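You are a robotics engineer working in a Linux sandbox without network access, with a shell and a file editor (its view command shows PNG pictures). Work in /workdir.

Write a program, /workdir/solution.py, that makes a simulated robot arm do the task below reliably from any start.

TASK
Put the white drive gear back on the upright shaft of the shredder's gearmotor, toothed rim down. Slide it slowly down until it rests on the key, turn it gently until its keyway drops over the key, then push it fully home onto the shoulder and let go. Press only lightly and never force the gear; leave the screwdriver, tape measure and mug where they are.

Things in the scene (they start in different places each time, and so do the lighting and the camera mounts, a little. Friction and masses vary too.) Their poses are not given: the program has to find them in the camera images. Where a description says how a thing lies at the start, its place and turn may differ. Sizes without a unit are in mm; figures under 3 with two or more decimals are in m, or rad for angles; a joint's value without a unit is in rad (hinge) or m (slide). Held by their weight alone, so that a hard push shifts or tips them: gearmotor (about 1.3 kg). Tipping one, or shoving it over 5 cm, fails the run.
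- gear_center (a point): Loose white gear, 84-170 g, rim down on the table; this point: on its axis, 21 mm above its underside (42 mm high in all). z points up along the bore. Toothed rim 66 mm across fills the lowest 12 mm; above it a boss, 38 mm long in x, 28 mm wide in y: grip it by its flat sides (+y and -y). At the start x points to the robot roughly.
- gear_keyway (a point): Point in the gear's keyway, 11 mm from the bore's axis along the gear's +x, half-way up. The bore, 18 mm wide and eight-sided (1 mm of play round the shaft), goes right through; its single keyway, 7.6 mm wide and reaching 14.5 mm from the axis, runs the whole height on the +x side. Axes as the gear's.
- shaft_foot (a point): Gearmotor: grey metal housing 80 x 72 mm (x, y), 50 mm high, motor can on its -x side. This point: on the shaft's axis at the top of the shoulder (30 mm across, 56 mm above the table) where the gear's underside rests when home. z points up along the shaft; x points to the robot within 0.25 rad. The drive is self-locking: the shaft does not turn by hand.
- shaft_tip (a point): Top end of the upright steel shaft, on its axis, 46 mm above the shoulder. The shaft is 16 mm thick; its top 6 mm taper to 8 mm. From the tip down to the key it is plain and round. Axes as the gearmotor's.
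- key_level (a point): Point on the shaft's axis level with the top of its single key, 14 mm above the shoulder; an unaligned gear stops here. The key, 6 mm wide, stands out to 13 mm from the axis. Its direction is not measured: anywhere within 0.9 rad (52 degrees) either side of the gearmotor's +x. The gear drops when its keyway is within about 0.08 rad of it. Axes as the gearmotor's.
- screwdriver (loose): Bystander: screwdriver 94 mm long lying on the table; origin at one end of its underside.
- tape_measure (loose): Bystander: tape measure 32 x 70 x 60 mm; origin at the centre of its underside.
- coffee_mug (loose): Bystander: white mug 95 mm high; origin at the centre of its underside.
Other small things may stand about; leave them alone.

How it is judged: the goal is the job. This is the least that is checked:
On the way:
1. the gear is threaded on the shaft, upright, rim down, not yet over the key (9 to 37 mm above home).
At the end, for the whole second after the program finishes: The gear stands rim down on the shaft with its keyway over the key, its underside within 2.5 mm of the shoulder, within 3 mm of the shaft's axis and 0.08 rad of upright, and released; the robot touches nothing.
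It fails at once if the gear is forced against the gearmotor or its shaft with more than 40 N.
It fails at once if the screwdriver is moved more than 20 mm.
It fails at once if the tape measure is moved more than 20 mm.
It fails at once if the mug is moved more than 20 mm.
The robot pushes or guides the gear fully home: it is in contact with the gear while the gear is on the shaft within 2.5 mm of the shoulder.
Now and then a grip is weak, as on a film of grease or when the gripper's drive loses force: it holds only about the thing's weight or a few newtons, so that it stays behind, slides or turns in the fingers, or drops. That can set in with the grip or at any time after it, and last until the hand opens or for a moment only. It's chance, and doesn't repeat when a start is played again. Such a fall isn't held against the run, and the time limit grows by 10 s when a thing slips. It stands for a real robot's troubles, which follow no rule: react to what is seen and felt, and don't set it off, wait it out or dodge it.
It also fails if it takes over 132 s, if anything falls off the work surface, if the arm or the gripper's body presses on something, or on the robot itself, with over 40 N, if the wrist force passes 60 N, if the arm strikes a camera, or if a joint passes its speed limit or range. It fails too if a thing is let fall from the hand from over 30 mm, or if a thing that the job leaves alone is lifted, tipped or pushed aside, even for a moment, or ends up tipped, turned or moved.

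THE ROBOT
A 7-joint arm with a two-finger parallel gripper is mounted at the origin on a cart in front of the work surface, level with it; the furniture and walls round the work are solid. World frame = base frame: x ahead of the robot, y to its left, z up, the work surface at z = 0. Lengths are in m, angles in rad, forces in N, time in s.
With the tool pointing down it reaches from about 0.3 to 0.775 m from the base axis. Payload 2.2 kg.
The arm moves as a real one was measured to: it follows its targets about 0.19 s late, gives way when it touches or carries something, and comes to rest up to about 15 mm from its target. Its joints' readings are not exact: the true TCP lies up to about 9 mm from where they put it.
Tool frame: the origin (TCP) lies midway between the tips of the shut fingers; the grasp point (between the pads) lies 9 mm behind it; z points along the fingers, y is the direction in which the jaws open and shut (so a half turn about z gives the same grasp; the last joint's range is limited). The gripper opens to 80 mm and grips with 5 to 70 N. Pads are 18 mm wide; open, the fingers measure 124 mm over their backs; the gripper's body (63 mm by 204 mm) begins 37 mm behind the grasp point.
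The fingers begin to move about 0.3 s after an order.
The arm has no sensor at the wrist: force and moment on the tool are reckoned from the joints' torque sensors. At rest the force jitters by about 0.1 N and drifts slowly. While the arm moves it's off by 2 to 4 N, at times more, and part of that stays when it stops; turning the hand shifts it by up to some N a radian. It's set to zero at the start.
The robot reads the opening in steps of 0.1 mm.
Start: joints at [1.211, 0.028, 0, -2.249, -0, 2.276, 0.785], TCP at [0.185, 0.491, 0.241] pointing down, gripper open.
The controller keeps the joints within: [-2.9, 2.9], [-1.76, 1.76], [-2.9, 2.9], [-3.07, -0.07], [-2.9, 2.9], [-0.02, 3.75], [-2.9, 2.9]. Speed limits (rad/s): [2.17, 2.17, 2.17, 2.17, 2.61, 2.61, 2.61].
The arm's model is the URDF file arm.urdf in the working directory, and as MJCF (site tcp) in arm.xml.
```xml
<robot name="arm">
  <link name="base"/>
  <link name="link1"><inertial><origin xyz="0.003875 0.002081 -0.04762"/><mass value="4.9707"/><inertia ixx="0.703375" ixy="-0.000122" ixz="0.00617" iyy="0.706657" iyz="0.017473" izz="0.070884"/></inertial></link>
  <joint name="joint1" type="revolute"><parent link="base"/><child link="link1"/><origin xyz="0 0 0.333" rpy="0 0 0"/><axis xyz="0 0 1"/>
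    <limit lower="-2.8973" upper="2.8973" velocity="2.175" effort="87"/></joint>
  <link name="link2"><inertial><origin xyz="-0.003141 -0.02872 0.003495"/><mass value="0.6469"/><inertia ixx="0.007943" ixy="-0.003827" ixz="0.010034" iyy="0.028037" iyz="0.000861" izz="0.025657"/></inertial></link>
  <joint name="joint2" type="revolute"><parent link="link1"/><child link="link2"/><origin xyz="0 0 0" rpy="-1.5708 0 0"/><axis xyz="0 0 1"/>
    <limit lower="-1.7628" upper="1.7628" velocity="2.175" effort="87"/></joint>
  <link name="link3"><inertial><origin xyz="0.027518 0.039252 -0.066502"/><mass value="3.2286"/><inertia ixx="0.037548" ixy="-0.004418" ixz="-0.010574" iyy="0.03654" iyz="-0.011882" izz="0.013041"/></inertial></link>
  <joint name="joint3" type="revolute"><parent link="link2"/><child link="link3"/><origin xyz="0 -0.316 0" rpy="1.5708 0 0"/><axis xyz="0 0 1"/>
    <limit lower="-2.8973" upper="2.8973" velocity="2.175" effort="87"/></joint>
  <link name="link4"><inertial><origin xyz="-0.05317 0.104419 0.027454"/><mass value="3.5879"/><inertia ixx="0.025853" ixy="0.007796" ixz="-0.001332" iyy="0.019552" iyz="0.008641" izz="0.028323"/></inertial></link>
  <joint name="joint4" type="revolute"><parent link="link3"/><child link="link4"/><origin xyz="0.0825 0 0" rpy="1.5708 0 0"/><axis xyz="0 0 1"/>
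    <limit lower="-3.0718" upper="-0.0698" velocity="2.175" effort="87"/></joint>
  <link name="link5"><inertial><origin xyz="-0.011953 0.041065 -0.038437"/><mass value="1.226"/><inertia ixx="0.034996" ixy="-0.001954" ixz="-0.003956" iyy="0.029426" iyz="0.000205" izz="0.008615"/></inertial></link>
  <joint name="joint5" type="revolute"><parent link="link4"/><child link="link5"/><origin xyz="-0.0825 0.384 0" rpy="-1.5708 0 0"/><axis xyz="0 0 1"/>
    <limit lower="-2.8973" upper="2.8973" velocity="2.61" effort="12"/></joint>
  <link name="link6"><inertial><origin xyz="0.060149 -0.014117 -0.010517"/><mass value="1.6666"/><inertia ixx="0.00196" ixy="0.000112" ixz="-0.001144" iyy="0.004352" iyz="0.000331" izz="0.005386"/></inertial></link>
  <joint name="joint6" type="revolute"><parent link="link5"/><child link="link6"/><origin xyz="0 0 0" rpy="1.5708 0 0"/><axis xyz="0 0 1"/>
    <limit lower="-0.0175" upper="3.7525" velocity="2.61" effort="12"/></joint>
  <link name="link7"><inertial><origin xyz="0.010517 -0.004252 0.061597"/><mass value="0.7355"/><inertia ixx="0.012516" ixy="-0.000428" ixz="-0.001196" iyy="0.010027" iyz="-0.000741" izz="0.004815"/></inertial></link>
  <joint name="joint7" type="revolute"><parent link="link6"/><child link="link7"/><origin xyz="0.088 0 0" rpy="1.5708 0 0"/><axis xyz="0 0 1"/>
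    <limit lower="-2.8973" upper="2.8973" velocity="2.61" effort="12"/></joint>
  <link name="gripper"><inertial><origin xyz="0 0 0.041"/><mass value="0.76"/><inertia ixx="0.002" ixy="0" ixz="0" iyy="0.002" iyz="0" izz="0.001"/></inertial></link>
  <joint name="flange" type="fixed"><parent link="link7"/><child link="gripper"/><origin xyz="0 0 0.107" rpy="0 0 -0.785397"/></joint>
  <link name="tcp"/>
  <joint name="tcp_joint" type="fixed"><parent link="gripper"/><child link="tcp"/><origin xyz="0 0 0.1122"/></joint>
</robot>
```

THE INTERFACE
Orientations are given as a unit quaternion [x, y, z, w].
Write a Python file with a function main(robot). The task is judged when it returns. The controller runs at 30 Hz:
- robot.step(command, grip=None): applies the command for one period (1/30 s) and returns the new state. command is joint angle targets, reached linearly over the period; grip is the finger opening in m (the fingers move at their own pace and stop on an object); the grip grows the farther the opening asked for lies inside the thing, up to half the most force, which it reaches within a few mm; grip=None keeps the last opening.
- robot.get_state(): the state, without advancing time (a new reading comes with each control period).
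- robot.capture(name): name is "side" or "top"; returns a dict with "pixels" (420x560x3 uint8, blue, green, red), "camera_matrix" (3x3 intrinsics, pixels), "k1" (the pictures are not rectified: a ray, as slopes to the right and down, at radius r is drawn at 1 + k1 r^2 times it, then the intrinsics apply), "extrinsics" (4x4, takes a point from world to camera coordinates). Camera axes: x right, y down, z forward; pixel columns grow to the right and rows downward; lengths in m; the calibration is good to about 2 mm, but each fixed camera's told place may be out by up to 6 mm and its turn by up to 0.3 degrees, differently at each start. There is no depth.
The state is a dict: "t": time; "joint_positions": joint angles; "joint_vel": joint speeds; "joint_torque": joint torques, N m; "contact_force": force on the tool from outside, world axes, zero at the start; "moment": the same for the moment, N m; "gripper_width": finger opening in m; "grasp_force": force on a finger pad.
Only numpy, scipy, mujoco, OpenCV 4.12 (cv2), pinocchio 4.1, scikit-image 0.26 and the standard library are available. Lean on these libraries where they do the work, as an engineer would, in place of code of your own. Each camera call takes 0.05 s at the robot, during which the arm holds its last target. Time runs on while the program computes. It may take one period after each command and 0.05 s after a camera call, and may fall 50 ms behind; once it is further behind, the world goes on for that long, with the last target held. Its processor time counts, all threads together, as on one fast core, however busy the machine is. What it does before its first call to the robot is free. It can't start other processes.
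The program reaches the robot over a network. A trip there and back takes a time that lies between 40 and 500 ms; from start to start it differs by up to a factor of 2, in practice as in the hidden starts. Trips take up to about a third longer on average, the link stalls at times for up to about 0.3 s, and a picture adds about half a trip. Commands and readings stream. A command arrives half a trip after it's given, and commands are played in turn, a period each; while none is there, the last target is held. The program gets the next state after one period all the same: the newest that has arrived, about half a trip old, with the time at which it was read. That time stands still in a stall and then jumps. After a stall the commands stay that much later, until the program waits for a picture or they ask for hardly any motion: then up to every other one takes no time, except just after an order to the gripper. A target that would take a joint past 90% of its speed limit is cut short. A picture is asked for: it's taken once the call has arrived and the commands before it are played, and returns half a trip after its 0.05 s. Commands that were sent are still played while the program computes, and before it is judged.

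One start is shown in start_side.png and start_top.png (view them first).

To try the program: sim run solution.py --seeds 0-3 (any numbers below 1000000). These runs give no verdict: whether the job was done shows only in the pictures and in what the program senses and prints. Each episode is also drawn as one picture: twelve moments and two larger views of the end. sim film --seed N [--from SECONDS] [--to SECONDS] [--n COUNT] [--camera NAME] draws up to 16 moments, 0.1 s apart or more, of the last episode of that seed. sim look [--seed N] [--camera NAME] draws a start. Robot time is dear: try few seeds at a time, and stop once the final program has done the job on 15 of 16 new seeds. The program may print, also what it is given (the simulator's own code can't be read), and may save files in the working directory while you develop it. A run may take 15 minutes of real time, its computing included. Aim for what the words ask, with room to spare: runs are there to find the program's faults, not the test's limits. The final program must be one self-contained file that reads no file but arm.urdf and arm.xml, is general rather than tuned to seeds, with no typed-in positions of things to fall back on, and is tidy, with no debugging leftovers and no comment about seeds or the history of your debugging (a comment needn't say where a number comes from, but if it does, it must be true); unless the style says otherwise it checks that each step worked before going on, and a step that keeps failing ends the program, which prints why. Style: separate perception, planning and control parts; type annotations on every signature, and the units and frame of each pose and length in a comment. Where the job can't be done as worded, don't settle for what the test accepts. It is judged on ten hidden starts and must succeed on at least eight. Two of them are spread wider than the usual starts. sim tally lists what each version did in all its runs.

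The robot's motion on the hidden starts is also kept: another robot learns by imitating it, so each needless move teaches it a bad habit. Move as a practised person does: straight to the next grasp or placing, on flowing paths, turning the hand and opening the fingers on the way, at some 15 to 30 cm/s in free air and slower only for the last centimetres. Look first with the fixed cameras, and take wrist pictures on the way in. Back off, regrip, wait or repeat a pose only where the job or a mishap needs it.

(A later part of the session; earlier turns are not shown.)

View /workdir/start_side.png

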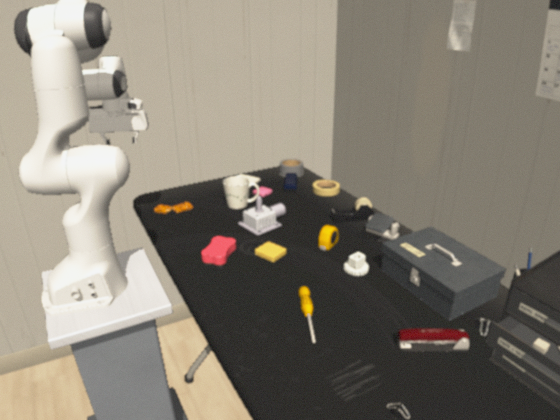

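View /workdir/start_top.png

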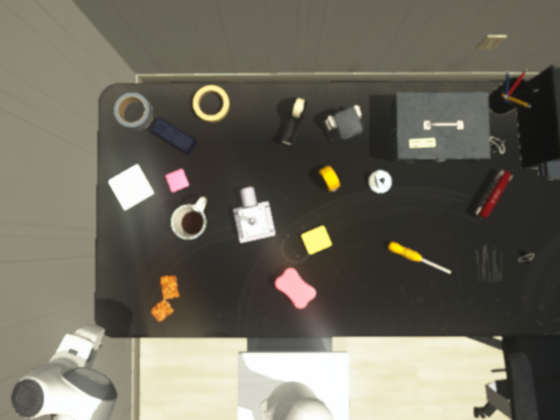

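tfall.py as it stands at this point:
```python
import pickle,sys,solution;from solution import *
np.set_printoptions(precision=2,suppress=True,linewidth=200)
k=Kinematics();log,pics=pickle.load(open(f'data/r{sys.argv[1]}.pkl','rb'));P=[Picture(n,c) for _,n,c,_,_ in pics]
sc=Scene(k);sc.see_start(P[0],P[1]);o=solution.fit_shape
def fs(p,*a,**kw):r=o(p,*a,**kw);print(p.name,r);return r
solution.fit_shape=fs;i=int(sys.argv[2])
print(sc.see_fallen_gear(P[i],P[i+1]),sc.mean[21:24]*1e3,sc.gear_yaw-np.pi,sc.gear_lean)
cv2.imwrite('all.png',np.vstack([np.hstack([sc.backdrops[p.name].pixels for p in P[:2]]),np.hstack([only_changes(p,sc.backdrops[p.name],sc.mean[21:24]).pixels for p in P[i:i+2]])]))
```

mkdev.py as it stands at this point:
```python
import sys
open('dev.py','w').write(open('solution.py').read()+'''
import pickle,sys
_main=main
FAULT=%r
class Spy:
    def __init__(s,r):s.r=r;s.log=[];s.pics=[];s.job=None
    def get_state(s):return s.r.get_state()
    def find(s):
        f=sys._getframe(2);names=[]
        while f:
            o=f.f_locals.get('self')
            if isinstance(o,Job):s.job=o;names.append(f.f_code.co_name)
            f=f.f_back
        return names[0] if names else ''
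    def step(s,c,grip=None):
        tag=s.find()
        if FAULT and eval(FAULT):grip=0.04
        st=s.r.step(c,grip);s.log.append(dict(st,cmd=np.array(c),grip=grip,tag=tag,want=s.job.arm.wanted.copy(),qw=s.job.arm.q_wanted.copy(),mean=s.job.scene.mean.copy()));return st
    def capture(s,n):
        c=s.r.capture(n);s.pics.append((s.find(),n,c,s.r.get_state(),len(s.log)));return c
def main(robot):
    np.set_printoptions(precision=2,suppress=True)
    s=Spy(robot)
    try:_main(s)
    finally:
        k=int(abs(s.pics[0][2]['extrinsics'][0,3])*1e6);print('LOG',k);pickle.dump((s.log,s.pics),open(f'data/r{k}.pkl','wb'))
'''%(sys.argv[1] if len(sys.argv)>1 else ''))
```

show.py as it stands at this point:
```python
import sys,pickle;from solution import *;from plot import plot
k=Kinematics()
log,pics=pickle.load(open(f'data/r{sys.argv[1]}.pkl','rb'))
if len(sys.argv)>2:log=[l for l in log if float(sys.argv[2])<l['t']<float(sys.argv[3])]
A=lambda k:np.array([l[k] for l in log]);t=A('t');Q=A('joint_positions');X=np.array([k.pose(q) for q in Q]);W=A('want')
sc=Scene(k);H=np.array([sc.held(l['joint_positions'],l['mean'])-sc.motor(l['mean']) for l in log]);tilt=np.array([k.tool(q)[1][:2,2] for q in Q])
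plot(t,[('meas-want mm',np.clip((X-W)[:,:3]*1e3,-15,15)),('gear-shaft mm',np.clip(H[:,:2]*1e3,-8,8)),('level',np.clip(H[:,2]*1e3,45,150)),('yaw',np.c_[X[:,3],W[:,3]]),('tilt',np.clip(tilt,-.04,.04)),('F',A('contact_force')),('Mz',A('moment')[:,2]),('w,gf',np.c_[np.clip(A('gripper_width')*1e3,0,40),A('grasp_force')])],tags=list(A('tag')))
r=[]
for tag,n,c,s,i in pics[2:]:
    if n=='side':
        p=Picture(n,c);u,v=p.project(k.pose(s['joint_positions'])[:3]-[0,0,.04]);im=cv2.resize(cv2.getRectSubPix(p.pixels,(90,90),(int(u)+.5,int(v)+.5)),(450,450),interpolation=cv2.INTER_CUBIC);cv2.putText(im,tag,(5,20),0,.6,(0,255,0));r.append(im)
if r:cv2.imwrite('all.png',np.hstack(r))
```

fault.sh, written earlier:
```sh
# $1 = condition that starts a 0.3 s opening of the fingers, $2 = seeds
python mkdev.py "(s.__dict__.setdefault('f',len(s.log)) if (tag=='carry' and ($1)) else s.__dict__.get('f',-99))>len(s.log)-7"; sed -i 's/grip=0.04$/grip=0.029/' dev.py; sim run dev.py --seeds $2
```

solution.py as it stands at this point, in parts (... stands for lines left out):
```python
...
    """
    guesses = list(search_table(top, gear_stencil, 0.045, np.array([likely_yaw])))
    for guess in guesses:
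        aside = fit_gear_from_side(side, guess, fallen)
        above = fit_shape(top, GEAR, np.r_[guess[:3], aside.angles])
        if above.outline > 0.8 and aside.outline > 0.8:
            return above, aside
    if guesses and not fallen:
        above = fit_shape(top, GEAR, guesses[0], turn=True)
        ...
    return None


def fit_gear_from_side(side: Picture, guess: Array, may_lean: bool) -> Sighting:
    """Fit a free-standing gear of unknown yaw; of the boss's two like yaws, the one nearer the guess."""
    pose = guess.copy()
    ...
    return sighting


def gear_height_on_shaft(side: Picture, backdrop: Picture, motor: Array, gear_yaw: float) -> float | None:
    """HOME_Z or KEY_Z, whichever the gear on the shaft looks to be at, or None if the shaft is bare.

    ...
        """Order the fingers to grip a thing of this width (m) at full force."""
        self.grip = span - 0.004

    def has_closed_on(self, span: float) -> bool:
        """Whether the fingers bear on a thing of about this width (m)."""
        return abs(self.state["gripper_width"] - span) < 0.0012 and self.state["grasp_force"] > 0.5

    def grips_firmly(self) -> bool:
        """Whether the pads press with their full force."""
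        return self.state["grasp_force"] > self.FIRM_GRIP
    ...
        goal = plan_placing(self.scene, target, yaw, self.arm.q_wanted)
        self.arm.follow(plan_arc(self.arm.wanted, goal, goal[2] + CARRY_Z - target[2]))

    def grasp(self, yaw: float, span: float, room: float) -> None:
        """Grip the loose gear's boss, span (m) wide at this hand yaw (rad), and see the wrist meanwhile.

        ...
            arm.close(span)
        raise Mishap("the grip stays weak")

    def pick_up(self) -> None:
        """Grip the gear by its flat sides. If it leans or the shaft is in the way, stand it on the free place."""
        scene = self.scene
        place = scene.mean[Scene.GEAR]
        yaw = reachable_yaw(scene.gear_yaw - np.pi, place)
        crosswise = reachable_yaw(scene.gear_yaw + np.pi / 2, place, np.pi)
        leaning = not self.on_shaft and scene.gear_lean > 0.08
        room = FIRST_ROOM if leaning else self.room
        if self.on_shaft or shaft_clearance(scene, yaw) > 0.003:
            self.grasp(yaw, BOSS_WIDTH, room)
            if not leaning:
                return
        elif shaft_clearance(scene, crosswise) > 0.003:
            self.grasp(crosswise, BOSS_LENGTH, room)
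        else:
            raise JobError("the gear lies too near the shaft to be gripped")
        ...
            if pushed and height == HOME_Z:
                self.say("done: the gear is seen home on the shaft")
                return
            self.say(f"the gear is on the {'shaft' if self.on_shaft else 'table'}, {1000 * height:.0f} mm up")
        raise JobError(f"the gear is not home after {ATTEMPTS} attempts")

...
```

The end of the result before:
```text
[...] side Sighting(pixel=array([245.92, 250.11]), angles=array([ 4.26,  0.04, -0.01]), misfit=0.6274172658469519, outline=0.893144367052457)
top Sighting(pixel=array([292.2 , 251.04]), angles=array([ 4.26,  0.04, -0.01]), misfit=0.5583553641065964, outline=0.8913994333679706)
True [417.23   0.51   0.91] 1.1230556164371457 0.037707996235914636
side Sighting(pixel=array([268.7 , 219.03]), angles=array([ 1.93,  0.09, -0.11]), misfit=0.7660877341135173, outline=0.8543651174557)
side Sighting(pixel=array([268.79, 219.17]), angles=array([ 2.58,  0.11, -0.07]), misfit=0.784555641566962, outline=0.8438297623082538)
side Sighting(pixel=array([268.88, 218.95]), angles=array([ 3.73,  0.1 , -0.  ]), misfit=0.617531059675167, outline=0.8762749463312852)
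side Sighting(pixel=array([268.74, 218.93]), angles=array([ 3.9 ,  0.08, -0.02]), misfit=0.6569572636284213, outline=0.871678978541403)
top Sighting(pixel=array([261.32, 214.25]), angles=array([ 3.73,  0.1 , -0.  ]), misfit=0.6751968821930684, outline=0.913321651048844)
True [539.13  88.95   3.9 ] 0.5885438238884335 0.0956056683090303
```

```bash
cd /workdir; python - <<'E'
s=open('solution.py').read()
def rep(a,b):
    global s
    assert s.count(a)==1,(s.count(a),a)
    s=s.replace(a,b)
def between(a,b,new):
    global s
    i=s.index(a);j=s.index(b,i) if b else len(s);s=s[:i]+new+s[j:]
rep('''        aside = fit_gear_from_side(side, guess, fallen)
        above = fit_shape(top, GEAR, np.r_[guess[:3], aside.angles])
        if above.outline > 0.8 and aside.outline > 0.8:
''','''        pairs = [(fit_shape(top, GEAR, np.r_[guess[:3], aside.angles]), aside)
                 for aside in fit_gear_from_side(side, guess, fallen)]
        above, aside = min(pairs, key=lambda pair: pair[0].misfit + pair[1].misfit)
        if above.outline > 0.8 and aside.outline > 0.75:
''')
between('def fit_gear_from_side','def gear_height_on_shaft','''def fit_gear_from_side(side: Picture, guess: Array, may_lean: bool) -> list[Sighting]:
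    """Likely fits of a free-standing gear of unknown yaw; of the boss's two like yaws, the one nearer the guess."""
    pose = guess.copy()
    pose[:3] += side.metres_per_pixel(GEAR.anchor(pose)) @ Sketch(side, GEAR, pose).best_shift(6)[1]
    starts = [pose + [0, 0, 0, turn] for turn in np.arange(-4, 4) * np.pi / 8]
    if may_lean:
        starts = [np.r_[start, 0.0, 0.0] for start in starts[::2]]
    else:
        starts = [min(starts, key=lambda start: Sketch(side, GEAR, start).best_shift(0)[0])]
    sightings = [fit_shape(side, GEAR, start, turn=True) for start in starts]
    for sighting in sightings:
        sighting.angles[0] = wrap(sighting.angles[0], guess[3], np.pi)
    return sightings


''')
rep('gear_lean > 0.08','gear_lean > 0.12')
open('solution.py','w').write(s)
E
python tfall.py 36162 3 | tail -5;D="np.linalg.norm(s.job.arm.wanted[:2]-s.job.scene.mean[19:21])"
sh fault.sh "$D<0.25 and s.job.arm.wanted[2]>.08" 15
python mkdev.py; cat >> dev.py <<'E'
_pa=plan_aims;_sc=shaft_clearance;_n=[0]
def plan_aims(sc):a=_pa(sc);return a+a[1]*1.8
def shaft_clearance(sc,y):
    _n[0]+=1;return 0 if _n[0]==1 else _sc(sc,y)
E
sim run dev.py --seeds 28
```

```text
top Sighting(pixel=array([325.03, 214.16]), angles=array([1.8 , 0.2 , 0.15]), misfit=1.1060769736513376, outline=0.9057332095745639)
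top Sighting(pixel=array([325.04, 213.98]), angles=array([2.71, 0.19, 0.16]), misfit=1.1213779392431273, outline=0.9088806772134502)
top Sighting(pixel=array([324.9, 214.5]), angles=array([3.34, 0.16, 0.01]), misfit=1.2138980042630396, outline=0.9080340251615403)
top Sighting(pixel=array([325.09, 213.73]), angles=array([4.07, 0.22, 0.2 ]), misfit=0.6943611990968287, outline=0.9020885963293843)
True [533.87 -97.44   8.14] 0.931517654091472 0.30198782043607153
seed 15: ran (62.41 s, 1.46 s of it while the program computed)
  peaks (forces smoothed over 0.04 s; joint_speed as a share of its limit): {'wrist_N': 15.12, 'joint_speed': 0.46}
  printed:
      8.9 s  the gear slipped out of the fingers
     12.9 s  the gear is on the table, 0 mm up
     18.7 s  the fingers did not close on the boss
     24.5 s  the gear is on the table, 0 mm up
     28.7 s  the grip is weak; gripping again
     30.4 s  the grip is weak; gripping again
     31.5 s  the grip is weak; gripping again
     32.2 s  the grip stays weak
     38.0 s  the gear is on the table, 0 mm up
     43.6 s  the fingers did not close on the boss
     49.4 s  the gear is on the table, 0 mm up
     55.0 s  the fingers did not close on the boss
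     60.7 s  the gear is on the table, 0 mm up
    Stopped: the gear is not home after 5 attempts
    LOG 36162
seed 15 drawn, picture: /workdir/pics/film_24_15.png
1 run
seed 28: ran (46.81 s, 0.42 s of it while the program computed)
  peaks (forces smoothed over 0.04 s; joint_speed as a share of its limit): {'wrist_N': 6.68, 'joint_speed': 0.46}
  printed:
     11.2 s  the gear had to be stood on a free place to be gripped squarely
     13.5 s  the gear is on the table, 0 mm up
     22.8 s  the bore missed the shaft
     26.5 s  the bore missed the shaft
     32.1 s  threaded, resting 13.6 mm above home
     41.6 s  the keyway met the key, -0.81 rad from the gearmotor's x
     43.0 s  pushed home, +0.5 mm from the expected height
     45.3 s  done: the gear is seen home on the shaft
    LOG 20094
seed 28 drawn, picture: /workdir/pics/film_25_28.png
1 run
```

```bash
cd /workdir; python show.py 36162 12 45; python tfall.py 36162 3 | tail -9; python - <<'E'
import pickle,cv2,numpy as np
l,p=pickle.load(open('data/r36162.pkl','rb'))
p=[x for x in p if x[0]=='locate_gear'];print([(x[1],x[3]['t']) for x in p])
T=[x for x in p if x[1]=='top'][:4];S=[x for x in p if x[1]=='side'][:4]
cv2.imwrite('s2.png',np.vstack([np.hstack([cv2.resize(x[2]['pixels'][190:290,260:360],None,fx=4.5,fy=4.5,interpolation=cv2.INTER_CUBIC) for x in pp]) for pp in(T,S)]))
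E
```

View /workdir/s2.png

View /workdir/plot.png

```text
side Sighting(pixel=array([291.66, 248.71]), angles=array([1.71, 0.06, 0.15]), misfit=0.889524993933463, outline=0.9018773463002395)
side Sighting(pixel=array([291.78, 248.75]), angles=array([2.59, 0.08, 0.17]), misfit=0.8449949522340929, outline=0.9299398649128223)
side Sighting(pixel=array([291.54, 249.  ]), angles=array([3.8 , 0.04, 0.31]), misfit=0.7087882154261845, outline=0.9516747298655388)
side Sighting(pixel=array([291.63, 249.18]), angles=array([4.33, 0.05, 0.32]), misfit=0.3994996997228434, outline=0.9553003368537974)
top Sighting(pixel=array([323.96, 213.68]), angles=array([4.85, 0.06, 0.15]), misfit=1.123422480875192, outline=0.9093831527815642)
top Sighting(pixel=array([324.04, 213.96]), angles=array([2.59, 0.08, 0.17]), misfit=1.1072310619870815, outline=0.9045846685751753)
top Sighting(pixel=array([324.16, 213.41]), angles=array([3.8 , 0.04, 0.31]), misfit=0.944301036491392, outline=0.9083586402374026)
top Sighting(pixel=array([324.06, 213.15]), angles=array([4.33, 0.05, 0.32]), misfit=0.5261241849514409, outline=0.908457402339182)
True [535.84 -94.35   8.84] 1.1869392447948126 0.3238085219402439
[('top', 12.4833), ('side', 12.925), ('side', 21.1167), ('top', 24.0583), ('side', 24.4917), ('side', 34.5167), ('top', 37.6083), ('side', 38.0167), ('side', 45.9417), ('top', 48.8917), ('side', 49.35), ('side', 57.3), ('top', 60.275), ('side', 60.7167)]
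```

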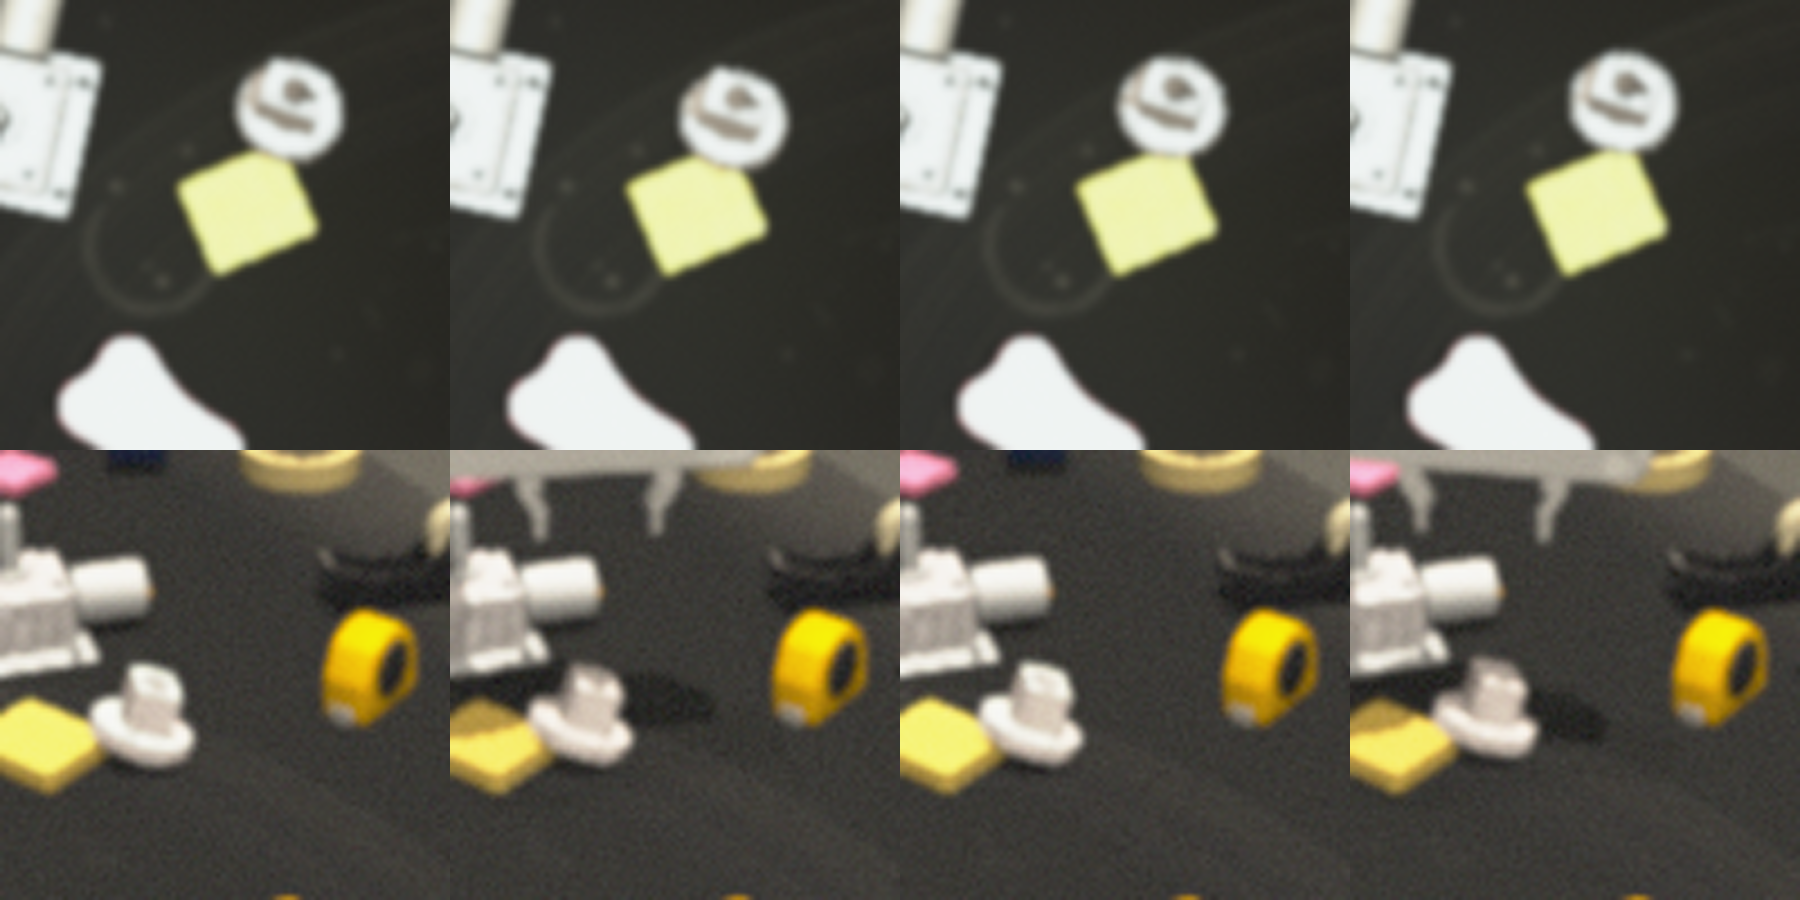

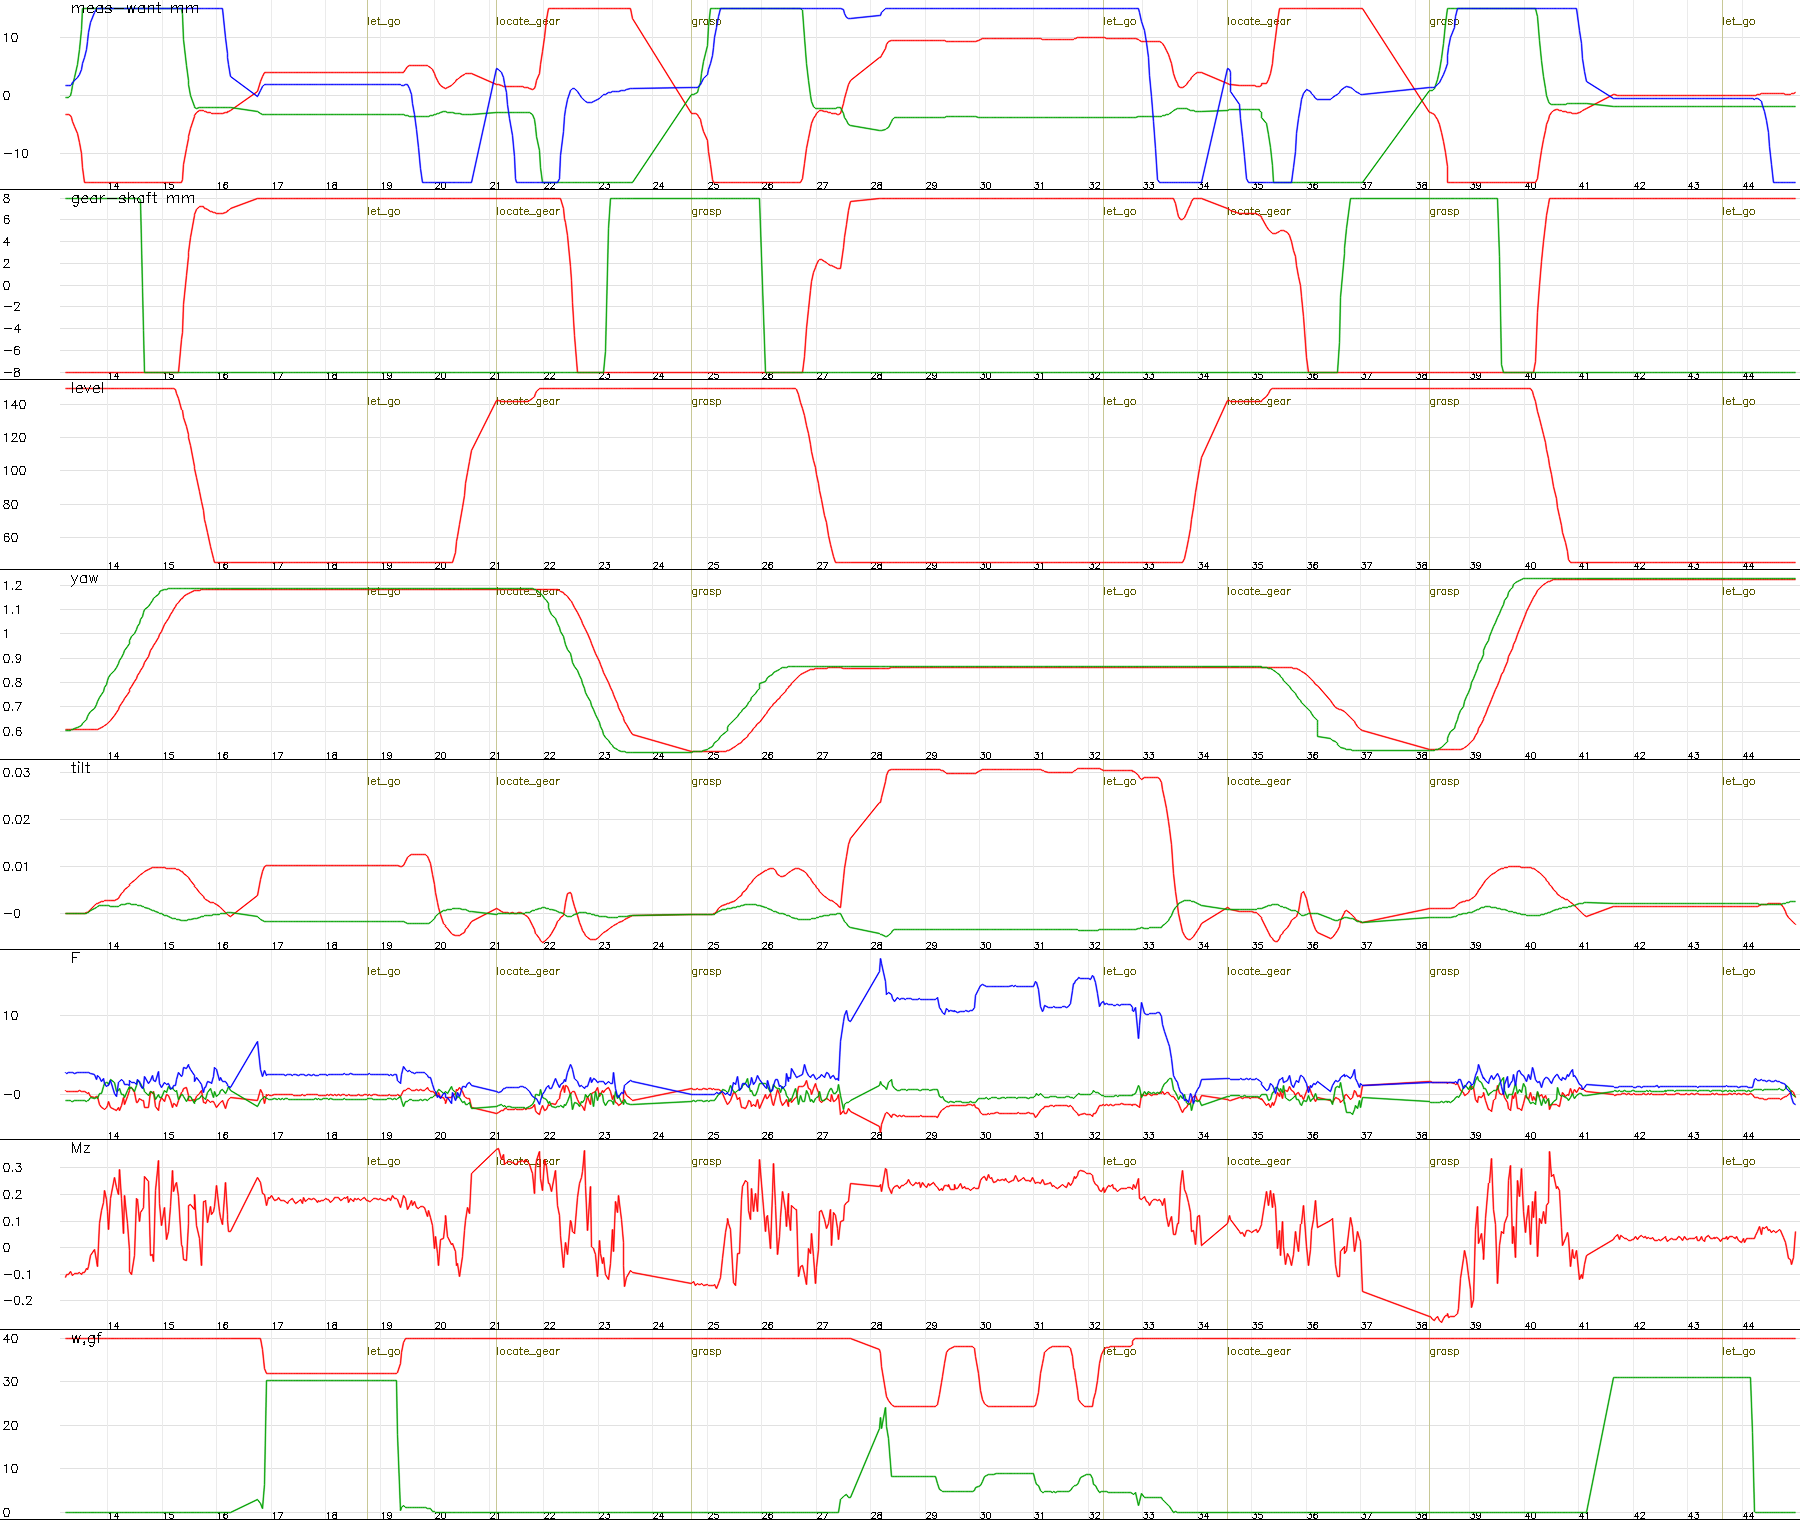

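```bash
cd /workdir; python - <<'E'
s=open('solution.py').read()
def rep(a,b):
    global s
    assert s.count(a)==1,(s.count(a),a)
    s=s.replace(a,b)
def between(a,b,new):
    global s
    i=s.index(a);j=s.index(b,i) if b else len(s);s=s[:i]+new+s[j:]
between('    def has_closed_on(','    def grips_firmly','''    def has_closed_on(self, span: float, excess: float) -> bool:
        """Whether the fingers bear on a thing of this width (m), or up to excess (m) wider."""
        return -0.0012 < self.state["gripper_width"] - span < excess and self.state["grasp_force"] > 0.5

''')
between('    def grasp(','    def pick_up(','''    def grasp(self, yaw: float, span: float, leaning: bool) -> None:
        """Grip the loose gear's boss, span (m) wide at this hand yaw (rad), and see the wrist meanwhile."""
        arm, scene = self.arm, self.scene
        room, excess, rise = (FIRST_ROOM, 0.016, 0.003) if leaning else (self.room, 0.0012, 0.0)  # m
        arm.grip = span + room
        arm.follow(plan_arc(arm.wanted, plan_grasp(scene, yaw, arm.q_wanted) + rise * UP, CARRY_Z + GRIP_HEIGHT))
        arm.close(span)
        arm.settle()
        if scene.see_wrist(arm.look("top"), arm.q):
            self.room = ROOM
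        for _ in range(3):
            arm.wait_for(lambda: arm.has_closed_on(span, excess), 2.0)
            firm = arm.wait_for(arm.grips_firmly, 0.4)
            if not arm.has_closed_on(span, excess):
                raise Mishap("the fingers did not close on the boss")
            if firm or leaning:
                scene.take_hold(arm.q)
                arm.span, self.twist = span, np.pi / 2 * np.round((scene.gear_yaw - yaw) / (np.pi / 2))
                self.tare = arm.state["contact_force"][2]
                return
            self.say("the grip is weak; gripping again")
            arm.release(span + 0.010)
            arm.close(span)
        raise Mishap("the grip stays weak")

''')
rep('''        room = FIRST_ROOM if leaning else self.room
''','')
rep('BOSS_WIDTH, room)','BOSS_WIDTH, leaning)');rep('BOSS_LENGTH, room)','BOSS_LENGTH, leaning)')
rep('''f"the gear is on the {'shaft' if self.on_shaft else 'table'}, {1000 * height:.0f} mm up"''','''f"the gear is on the {'shaft' if self.on_shaft else 'table'}; going for it again"''')
open('solution.py','w').write(s)
E
D="np.linalg.norm(s.job.arm.wanted[:2]-s.job.scene.mean[19:21])"
sh fault.sh "$D<0.25 and s.job.arm.wanted[2]>.08" 15;  sh fault.sh "$D<0.002 and s.job.arm.wanted[2]<.145" 29; sed -n '/^# Planning/,$p' solution.py
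```

```text
seed 15: ran (44.91 s, 0.57 s of it while the program computed)
  peaks (forces smoothed over 0.04 s; joint_speed as a share of its limit): {'wrist_N': 6.6, 'joint_speed': 0.41}
  printed:
      8.9 s  the gear slipped out of the fingers
     13.0 s  the gear is on the table; going for it again
     21.6 s  the gear had to be stood on a free place to be gripped squarely
     23.9 s  the gear is on the table; going for it again
     33.8 s  threaded, resting 13.2 mm above home
     39.3 s  the keyway met the key, +0.15 rad from the gearmotor's x
     40.9 s  pushed home, +0.3 mm from the expected height
     43.4 s  done: the gear is seen home on the shaft
    LOG 36162
seed 15 drawn, picture: /workdir/pics/film_26_15.png
1 run
seed 29: ran (30.59 s, 0.4 s of it while the program computed)
  peaks (forces smoothed over 0.04 s; joint_speed as a share of its limit): {'wrist_N': 13.38, 'joint_speed': 0.32}
  printed:
     14.7 s  threaded, resting 13.5 mm above home
     24.9 s  the keyway met the key, -0.61 rad from the gearmotor's x
     26.4 s  pushed home, +0.6 mm from the expected height
     29.0 s  done: the gear is seen home on the shaft
    LOG 24510
seed 29 drawn, picture: /workdir/pics/film_27_29.png
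1 run
# Planning
# ======================================================================================
GRIP_HEIGHT = 0.022  # m, fingertips above the gear's underside
HOVER_Z = TIP_Z + 0.016  # m, world: the gear's underside for the last look
CARRY_Z = TIP_Z + 0.035  # m, world: the gear's underside on the way
HAND_HALF_SIZE = np.array([0.0315, 0.102])  # m, tool x and y of the hand's body
CRUISE = 0.28  # m/s
TURN_RATE = 1.2  # rad/s
INNER_RADIUS = 0.38  # m, paths keep this far from the base's axis


def ease(u: Array) -> Array:
    """Smooth step from 0 to 1 as u goes from 0 to 1; its top slope is 1.5."""
    u = np.clip(u, 0.0, 1.0)
    return u * u * (3 - 2 * u)


def glide(time: Array, duration: float, ramp: float = 0.6) -> Array:
    """Progress from 0 to 1 at a steady speed, with smooth ramps (s) at both ends."""
    fine = np.linspace(0.0, duration, 200)
    ramp = min(ramp, duration / 2)
    progress = np.cumsum(ease(fine / ramp) * ease((duration - fine) / ramp))
    return np.interp(time, fine, progress / progress[-1])


def travel_time(distance: float, speed: float) -> float:
    """Duration (s) of a glide over a distance that stays below a speed."""
    return max(distance / speed + 0.6, 1.2) if distance / speed > 0.6 else 1.2 * np.sqrt(distance / speed / 0.6) + 0.1


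def plan_arc(start: Array, goal: Array, level: float) -> Array:
    """Hand poses, one a period: up to a level (m, world z), across and down, the three blended.

    A start above the level sinks to it on the way across.
    """
    level = max(level, goal[2])
    rise, drop = max(level - start[2], 0.0), level - goal[2]
    chord = goal[:2] - start[:2]
    t_rise, t_drop = travel_time(rise, 0.22), travel_time(drop, 0.16)
    t_across = max(travel_time(np.linalg.norm(chord), CRUISE), travel_time(abs(goal[3] - start[3]), TURN_RATE))
    begin_across = 0.55 * t_rise
    begin_drop = max(begin_across + t_across - 0.45 * t_drop, t_rise)
    time = np.arange(DT, begin_drop + t_drop + DT, DT)
    across = glide(time - begin_across, t_across)
    path = start + np.outer(across, goal - start)
    path[:, 2] = (start[2] + rise * glide(time, t_rise) - max(start[2] - level, 0.0) * across
                  - drop * glide(time - begin_drop, t_drop))
    radius = np.linalg.norm(path[:, :2], axis=1)
    bulge = max(min(INNER_RADIUS, radius[0], radius[-1]) - radius.min(), 0.0)
    path[:, :2] *= (1 + bulge * 4 * across * (1 - across) / radius)[:, None]
    return path


def plan_line(start: Array, goal: Array, speed: float) -> Array:
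    """Hand poses, one a period, on a straight line at up to a speed (m/s)."""
    duration = travel_time(np.linalg.norm(goal[:3] - start[:3]), speed)
    return start + np.outer(glide(np.arange(DT, duration + DT, DT), duration), goal - start)


def hand_pose_for(locate: Callable[[Array], Array], target: Array, yaw: float, kinematics: Kinematics,
                  seed: Array) -> Array:
    """The hand pose with this yaw that brings the world point locate(joint readings) to target (m)."""
    pose = np.r_[target, yaw]
    return pose + np.r_[target - locate(kinematics.inverse(pose, seed, rounds=15)), 0.0]


def reachable_yaw(yaw: float, place: Array, period: float = 2 * np.pi) -> float:
    """The like of a hand yaw (rad) that keeps joint 7 in range at a place (m, world), or the nearest to it."""
    middle = np.arctan2(place[1], place[0]) + np.pi / 4
    return float(np.clip(wrap(yaw, middle, period), middle - 2.75, middle + 2.75))


def shaft_clearance(scene: Scene, yaw: float) -> float:
    """Gap (m) between the shaft and the hand's body when that grips the gear on the table at a yaw (rad)."""
    shaft = ((scene.motor(scene.mean) - scene.mean[Scene.GEAR]) @ yaw_matrix(yaw))[:2]
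    return float(np.linalg.norm(np.maximum(np.abs(shaft) - HAND_HALF_SIZE, 0.0)) - 0.008)


def plan_grasp(scene: Scene, yaw: float, seed: Array) -> Array:
    """Hand pose with this yaw that has the fingers on either side of the loose gear's boss."""
    return hand_pose_for(lambda q: scene.kinematics.tool(q + scene.mean[Scene.JOINTS])[0],
                         scene.mean[Scene.GEAR] + [0.0, 0.0, GRIP_HEIGHT], yaw, scene.kinematics, seed)


def plan_placing(scene: Scene, target: Array, yaw: float, seed: Array) -> Array:
    """Hand pose with this yaw that has the centre of the held gear's underside at target (m, world)."""
    return hand_pose_for(lambda q: scene.held(q, scene.mean), target, yaw, scene.kinematics, seed)


def plan_lookouts(place: Array) -> list[Array]:
    """Hand poses, nearest first, that leave both cameras a clear view of a place (m, world) and its surroundings."""
    bearings = [np.arctan2(place[1], place[0]) + 0.7, 1.3]  # rad, about the base's axis
    return [np.array([0.42 * np.cos(b), 0.42 * np.sin(b), 0.24, b]) for b in bearings]


def plan_aims(scene: Scene) -> Array:
    """Offsets (m, world x and y) from the shaft to try in turn; first along the side camera's line of sight."""
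    sight = scene.mean[Scene.MOTOR] - scene.backdrops["side"].eye[:2]
    turn = yaw_matrix(np.arctan2(sight[1], sight[0]))[:2, :2]
    return 0.006 * np.array([[0, 0], [1, 0], [-1, 0], [0, 1], [0, -1]]) @ turn.T


# ======================================================================================
# Control
# ======================================================================================
class Arm:
    """Streams hand poses to the compliant arm, offsetting its targets against friction and sag."""

    JOINT_STIFFNESS = np.diag([40.0, 30.0, 50.0, 25.0, 35.0, 25.0, 10.0])  # N m/rad
    FLANGE_STIFFNESS = np.diag([400.0] * 3 + [15.0] * 3)  # N/m and N m/rad
    FRICTION = np.array([0.72, 1.05, 0.0, 0.63, 0.0, 0.74, 0.3])  # N m; joints 3 and 5 stand still
    SAG = np.array([-0.1, -1.55, 0.0, 0.6, 0.0, 0.0, 0.0])  # N m that the arm's own weight control lacks
    FIRM_GRIP = 30.0  # N, a pad force below this is a weak grip
    GEAR_WEIGHT = 1.25  # N, middle of its range

    def __init__(self, robot: Any, kinematics: Kinematics) -> None:
        self.robot = robot
        self.kinematics = kinematics
        self.state = robot.get_state()
        self.q_wanted = self.q.copy()
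        self.wanted = self.pose  # hand pose last asked for
        self.last_move = np.zeros(4)  # its change over the last period
        self.sliding = np.zeros(7)  # -1 to 1, the way each joint last moved
        self.grip: float | None = None  # m, opening asked for
        self.span: float | None = None  # m, width of what the fingers hold
        self.push = 0.0  # N, downward force added to the pose asked for
        self.history: deque[tuple[float, float, float]] = deque(maxlen=60)  # time, TCP z, force z

    @property
    def q(self) -> Array:
        """Joint readings, rad."""
        return np.asarray(self.state["joint_positions"])

    @property
    def pose(self) -> Array:
        """Hand pose by the joint readings."""
        return self.kinematics.pose(self.q)

    def compliance(self) -> Array:
        """(7, 7) joint deflection per torque, rad/(N m)."""
        jac = self.kinematics.jacobian(self.q_wanted, Kinematics.FLANGE)
        return np.linalg.inv(self.JOINT_STIFFNESS + jac.T @ self.FLANGE_STIFFNESS @ jac)

    def give(self) -> float:
        """How far (m) the hand gives way vertically per newton."""
        row = self.kinematics.jacobian(self.q_wanted)[2]
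        return float(row @ self.compliance() @ row)

    def step(self, pose: Array, guided: bool = False) -> None:
        """Ask for a hand pose for one period; raises Mishap if the fingers lose what they hold.

        guided: contact leads the hand, so friction is offset only for going down and for turning.
        """
        q = self.kinematics.inverse(pose, self.q_wanted)
        jac = self.kinematics.jacobian(q)
        sliding = np.clip(self.sliding + (q - self.q_wanted) / 0.001, -1.0, 1.0)
        if guided:
            downward = np.clip(-np.linalg.pinv(jac)[:6, 2] / 0.3, -1.0, 1.0)
            sliding[:6] = self.sliding[:6] + 0.2 * (downward - self.sliding[:6])
        self.last_move = pose - self.wanted
        self.q_wanted, self.wanted, self.sliding = q, pose.copy(), sliding
        lift = (self.GEAR_WEIGHT if self.span else 0.0) - self.push
        torque = self.FRICTION * sliding + self.SAG + lift * jac[2]
        limits = self.kinematics.model.jnt_range
        target = np.clip(q + self.compliance() @ torque, limits[:, 0] + 0.03, limits[:, 1] - 0.03)
        self.state = self.robot.step(target, self.grip)
        self.history.append((self.state["t"], self.pose[2], self.state["contact_force"][2]))
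        if self.span and self.state["gripper_width"] < self.span - 0.0015:
            self.span = None
            raise Mishap("the gear slipped out of the fingers")

    def brake(self) -> None:
        """Bring a move that was cut off to a smooth stop."""
        while np.abs(self.last_move).max() > 0.001:
            self.step(self.wanted + 0.7 * self.last_move)

    def restart(self) -> None:
        """Let the next move start from where the hand came to rest, not from where it was sent."""
        self.wanted[:2] = self.pose[:2]
        self.q_wanted = self.kinematics.inverse(self.wanted, self.q)

    def follow(self, path: Array) -> None:
        """Play hand poses, one a period."""
        for pose in path:
            self.step(pose)

    def settle(self) -> None:
        """Hold the pose for as long as the arm lags behind it."""
        self.follow(np.tile(self.wanted, (8, 1)))

    def wait_for(self, condition: Callable[[], bool], timeout: float) -> bool:
        """Hold the pose until the condition is met or the timeout (s) has passed."""
        for _ in range(int(timeout / DT)):
            if condition():
                return True
            self.step(self.wanted)
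        return condition()

    def close(self, span: float) -> None:
        """Order the fingers to grip a thing of this width (m) at full force."""
        self.grip = span - 0.004

    def has_closed_on(self, span: float, excess: float) -> bool:
        """Whether the fingers bear on a thing of this width (m), or up to excess (m) wider."""
        return -0.0012 < self.state["gripper_width"] - span < excess and self.state["grasp_force"] > 0.5

    def grips_firmly(self) -> bool:
        """Whether the pads press with their full force."""
        return self.state["grasp_force"] > self.FIRM_GRIP

    def release(self, opening: float) -> None:
        """Stop pressing and open the fingers to a width (m)."""
        width = self.state["gripper_width"]
        self.span, self.grip = None, opening
        start, push = self.wanted.copy(), self.push
        rise = self.pose[2] - start[2] if push else 0.0
        for share in np.linspace(0.0, 1.0, 7)[1:]:
            self.push = push * (1 - share)
            self.step(start + share * rise * UP)
        if not self.wait_for(lambda: self.state["gripper_width"] > min(width + 0.003, opening - 0.002), 2.0):
            raise JobError("the fingers do not open")

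    def look(self, camera: str) -> Picture:
        """Take a picture and the joint readings that go with it."""
        picture = Picture(camera, self.robot.capture(camera))
        self.state = self.robot.get_state()
        return picture

    def recent(self, span: float) -> Array:
        """Rows of time (s), TCP z (m, world) and upward force (N) over the last span (s)."""
        rows = np.array(self.history)
        return rows[rows[:, 0] >= rows[-1, 0] - span]

    def force(self) -> float:
        """Upward force reading (N), smoothed."""
        return float(self.recent(0.12)[:, 2].mean())


# ======================================================================================
# The job
# ======================================================================================
PRESS = 7.0  # N, the load at which a descent comes to a stop
FIRM_PRESS = 18.0  # N, the same where the gear sticks on the way
TURN_PRESS = 5.5  # N, load while turning on the key
FIRST_ROOM, ROOM = 0.028, 0.016  # m, opening beyond the boss before and after the wrist has been seen
YIELD_RATE = 1.0  # 1/s, how fast the hand's target follows where the shaft leads it
MAX_LEAD = 0.135  # rad; the turn asked for never runs further ahead of the last reading, whatever the link's delay
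ATTEMPTS = 5


class Job:
    """The steps of the job, each checked, and what to do when one fails."""

    def __init__(self, robot: Any, kinematics: Kinematics) -> None:
        self.scene = Scene(kinematics)
        self.arm = Arm(robot, kinematics)
        self.scene.see_start(self.arm.look("top"), self.arm.look("side"))
        self.spot = self.scene.mean[Scene.GEAR].copy()  # m, world: a free place on the table
        self.room = FIRST_ROOM  # m
        self.on_shaft = False  # where the gear was last seen loose
        self.twist = np.pi  # rad, the held gear's yaw less the hand's
        self.tare = 0.0  # N, upward force reading with nothing touched

    def say(self, text: str) -> None:
        """Print a line with the time."""
        print(f"{self.arm.state['t']:5.1f} s  {text}")

    def level(self) -> float:
        """Height (m, world) of the held gear's underside."""
        return float(self.scene.held(self.arm.q, self.scene.mean)[2])

    def axis(self, pose: Array) -> Array:
        """Where (m, world x and y) a hand pose puts the held gear's axis."""
        return pose[:2] + self.scene.mean[Scene.HOLD][0] * np.array([np.cos(pose[3]), np.sin(pose[3])])

    def carry(self, target: Array, yaw: float) -> None:
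        """Take the held gear's underside to target (m, world), over the shaft's height, with a hand yaw (rad)."""
        goal = plan_placing(self.scene, target, yaw, self.arm.q_wanted)
        self.arm.follow(plan_arc(self.arm.wanted, goal, goal[2] + CARRY_Z - target[2]))

    def grasp(self, yaw: float, span: float, leaning: bool) -> None:
        """Grip the loose gear's boss, span (m) wide at this hand yaw (rad), and see the wrist meanwhile."""
        arm, scene = self.arm, self.scene
        room, excess, rise = (FIRST_ROOM, 0.016, 0.003) if leaning else (self.room, 0.0012, 0.0)  # m
        arm.grip = span + room
        arm.follow(plan_arc(arm.wanted, plan_grasp(scene, yaw, arm.q_wanted) + rise * UP, CARRY_Z + GRIP_HEIGHT))
        arm.close(span)
        arm.settle()
        if scene.see_wrist(arm.look("top"), arm.q):
            self.room = ROOM
        for _ in range(3):
            arm.wait_for(lambda: arm.has_closed_on(span, excess), 2.0)
            firm = arm.wait_for(arm.grips_firmly, 0.4)
            if not arm.has_closed_on(span, excess):
                raise Mishap("the fingers did not close on the boss")
            if firm or leaning:
                scene.take_hold(arm.q)
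                arm.span, self.twist = span, np.pi / 2 * np.round((scene.gear_yaw - yaw) / (np.pi / 2))
                self.tare = arm.state["contact_force"][2]
                return
            self.say("the grip is weak; gripping again")
            arm.release(span + 0.010)
            arm.close(span)
        raise Mishap("the grip stays weak")

    def pick_up(self) -> None:
        """Grip the gear by its flat sides. If it leans or the shaft is in the way, stand it on the free place."""
        scene = self.scene
        place = scene.mean[Scene.GEAR]
        yaw = reachable_yaw(scene.gear_yaw - np.pi, place)
        crosswise = reachable_yaw(scene.gear_yaw + np.pi / 2, place, np.pi)
        leaning = not self.on_shaft and scene.gear_lean > 0.12
        if self.on_shaft or shaft_clearance(scene, yaw) > 0.003:
            self.grasp(yaw, BOSS_WIDTH, leaning)
            if not leaning:
                return
        elif shaft_clearance(scene, crosswise) > 0.003:
            self.grasp(crosswise, BOSS_LENGTH, leaning)
        else:
            raise JobError("the gear lies too near the shaft to be gripped")
        self.put_down()
        raise Mishap("the gear had to be stood on a free place to be gripped squarely")

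    def put_down(self) -> None:
        """Stand the held gear on the free place, its keyway towards the robot."""
        scene = self.scene
        away = self.spot - scene.motor(scene.mean)
        place = self.spot + away * max(0.13 / np.linalg.norm(away) - 1, 0.0)
        self.carry(place + [0.0, 0.0, 0.02], reachable_yaw(np.pi - self.twist, place))
        self.arm.settle()
        self.tare = self.arm.state["contact_force"][2]
        self.slide_down(PRESS, 0.0)
        scene.reset(Scene.GEAR, np.r_[scene.held(self.arm.q, scene.mean)[:2], 0.0], np.array([0.003, 0.003, 1e-4]))

    def slide_down(self, force: float, stop: float, sideways: Array | float = 0.0) -> None:
        """Lower the gear until it rests, shifting it sideways (m, world) at first.

        It slows near the height stop (m, world) where it's expected to rest, and as the load nears
        force (N). Once something leads the gear, the hand yields sideways.
        """
        arm = self.arm
        pose = arm.wanted.copy()
        depth = pose[2] - arm.push * arm.give()  # m, world z where the hand would go if nothing held it
        hang = arm.pose[2] - self.level()  # m, TCP above the gear's underside
        for time in np.arange(0.0, 12.0, DT):
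            level, load = arm.pose[2] - hang, arm.force() - self.tare
            if time > 0.9 and load > 0.6 * force and np.ptp(arm.recent(0.3)[:, 1]) < 0.0004:
                return
            if level < stop - 0.028:
                break
            speed = np.interp(depth - hang, [stop - 0.003, stop + 0.003], [0.012, 0.022])
            depth -= speed * ease(time / 0.3) * np.clip(1 - load / force, -0.3, 1.0) * DT
            arm.push += 0.2 * (np.clip(load, 0.0, force) - arm.push)
            pose[2] = depth + arm.push * arm.give()
            pose[:2] += sideways * (ease((time + DT) / 0.5) - ease(time / 0.5))
            guided = level < TIP_Z - 0.008 or (level < TIP_Z and load > PRESS / 2)
            if guided:
                pose[:2] += YIELD_RATE * DT * (arm.pose[:2] - pose[:2])
            arm.step(pose, guided)
        raise Mishap("the gear did not come to rest")

    def on_key(self) -> bool:
        """Whether the held gear is level with the top of the key."""
        return -0.0025 < self.level() - KEY_Z < 0.0035

    def slide_to_key(self, sideways: Array | float = 0.0) -> None:
        """Lower the gear to the key, or past it if the keyway happens to be in line."""
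        self.slide_down(PRESS, KEY_Z, sideways)
        if HOME_Z + 0.0015 < self.level() < TIP_Z - 0.001 and not self.on_key() and self.arm.grips_firmly():
            self.slide_down(FIRM_PRESS, KEY_Z)

    def thread(self) -> None:
        """Carry the gear over the shaft, turned just past the key's range, check the aim and slide it on."""
        arm, scene = self.arm, self.scene
        yaw = wrap(scene.motor_yaw - np.pi) + KEY_RANGE + 0.1
        self.carry(np.r_[scene.mean[Scene.MOTOR], HOVER_Z], yaw)
        for aim in plan_aims(scene):
            arm.settle()
            scene.see_wrist(arm.look("top"), arm.q)
            scene.see_held_gear(arm.look("side"), arm.q)
            self.tare = arm.state["contact_force"][2]
            arm.restart()
            goal = plan_placing(scene, np.r_[scene.mean[Scene.MOTOR] + aim, TIP_Z], yaw, arm.q_wanted)
            self.slide_to_key((goal - arm.wanted)[:2])
            if self.level() < TIP_Z - 0.018:
                self.say(f"threaded, resting {1000 * (self.level() - HOME_Z):.1f} mm above home")
                return
            self.say("the bore missed the shaft")
            arm.push = 0.0
            hover = plan_placing(scene, np.r_[scene.mean[Scene.MOTOR], HOVER_Z], yaw, arm.q_wanted)
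            arm.follow(plan_line(arm.wanted, np.r_[arm.wanted[:2], hover[2:]], 0.08))
            if not arm.grips_firmly():
                break
        self.put_down()
        raise Mishap("the gear would not go on the shaft as it was held")

    def turn_on_key(self, end: float) -> bool:
        """Turn the lightly pressed gear about the shaft towards a hand yaw (rad); True once it drops."""
        arm = self.arm
        pose = arm.wanted.copy()
        axis, rest = self.axis(pose), arm.pose[2]
        way = np.sign(end - pose[3])
        rate, moment = 0.0, arm.state["moment"][2]
        for _ in range(int(25 / DT)):
            now = arm.pose
            lead = way * (pose[3] - now[3])
            moment += DT * (arm.state["moment"][2] - moment)
            if now[2] < rest - 0.0013 or way * (moment - arm.state["moment"][2]) > 0.6:
                arm.wanted[3] = now[3] + way * min(lead, 0.07)
                return True
            if way * (end - now[3]) < 0.03:
                return False
            rate += 0.3 * (np.clip((MAX_LEAD - lead) / 0.15, 0.0, 0.22) - rate)
            pose[3] += way * min(rate * DT, abs(end - pose[3]))
            pose[2] += 0.15 * (rest - pose[2])
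            arm.push += 0.15 * (TURN_PRESS - arm.push)
            axis += YIELD_RATE * DT * (self.axis(now) - axis)
            pose[:2] += axis - self.axis(pose)
            arm.step(pose, guided=True)
        raise Mishap("the gear will not turn")

    def seat(self) -> None:
        """Turn the threaded gear until its keyway takes the key, and push it onto the shoulder."""
        home, tolerance = HOME_Z, 0.003  # m
        if self.on_key():
            home, tolerance = self.level() - (KEY_Z - HOME_Z), 0.0015
            middle = wrap(self.scene.motor_yaw - np.pi)
            if not any(self.turn_on_key(middle + share * KEY_RANGE) for share in (-1.15, 1.4, -1.4)):
                raise Mishap("the keyway never met the key")
            self.say(f"the keyway met the key, {self.arm.pose[3] - middle:+.2f} rad from the gearmotor's x")
            self.slide_down(PRESS, home)
            if self.level() > home + tolerance and self.arm.grips_firmly():
                self.slide_down(FIRM_PRESS, home)
        if abs(self.level() - home) > tolerance:
            raise Mishap(f"the hand stopped {1000 * (self.level() - home):+.1f} mm from home")
        self.say(f"pushed home, {1000 * (self.level() - home):+.1f} mm from the expected height")

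    def let_go(self) -> None:
        """Open the fingers and lift them clear of the gear and the shaft."""
        arm = self.arm
        arm.release(max(arm.state["gripper_width"], BOSS_WIDTH) + ROOM)
        clear = CARRY_Z + GRIP_HEIGHT
        if arm.wanted[2] < clear - 0.005:
            arm.follow(plan_line(arm.wanted, arm.wanted + (clear - arm.wanted[2]) * UP, 0.2))

    def locate_gear(self, place: Array) -> float:
        """Find the loose gear after it left the hand over a place (m, world); returns its height (m)."""
        arm, scene = self.arm, self.scene
        was_on_table, self.on_shaft = not self.on_shaft, False
        if np.linalg.norm(place[:2] - scene.mean[Scene.MOTOR]) < 0.04:
            height = scene.see_gear_on_shaft(arm.look("side"))
            if height is not None:
                self.on_shaft = True
                return height
        elif was_on_table and np.linalg.norm(place[:2] - scene.mean[Scene.GEAR][:2]) < 0.02:
            if scene.see_gear_nearby(arm.look("side")):
                return 0.0
        for lookout in plan_lookouts(place):
            arm.follow(plan_arc(arm.wanted, lookout, lookout[2]))
            if scene.see_fallen_gear(arm.look("top"), arm.look("side")):
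                return 0.0
        raise JobError("the gear is not standing rim down anywhere in view")

    def run(self) -> None:
        """Fit the gear, starting again from wherever a mishap leaves it."""
        arm, scene = self.arm, self.scene
        for _ in range(ATTEMPTS):
            gripped = pushed = False
            try:
                self.pick_up()
                gripped = True
                if self.on_shaft:
                    self.slide_to_key()
                else:
                    self.thread()
                self.seat()
                pushed = True
            except Mishap as mishap:
                self.say(str(mishap))
            place = arm.pose
            if gripped or arm.span:
                scene.gear_yaw = place[3] + self.twist
            arm.span = None
            arm.brake()
            self.let_go()
            height = self.locate_gear(place)
            if pushed and height == HOME_Z:
                self.say("done: the gear is seen home on the shaft")
                return
            self.say(f"the gear is on the {'shaft' if self.on_shaft else 'table'}; going for it again")
        raise JobError(f"the gear is not home after {ATTEMPTS} attempts")


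def main(robot: Any) -> None:
    """Do the job, or print why it could not be done."""
    try:
        Job(robot, Kinematics()).run()
    except JobError as error:
        print(f"Stopped: {error}")
```

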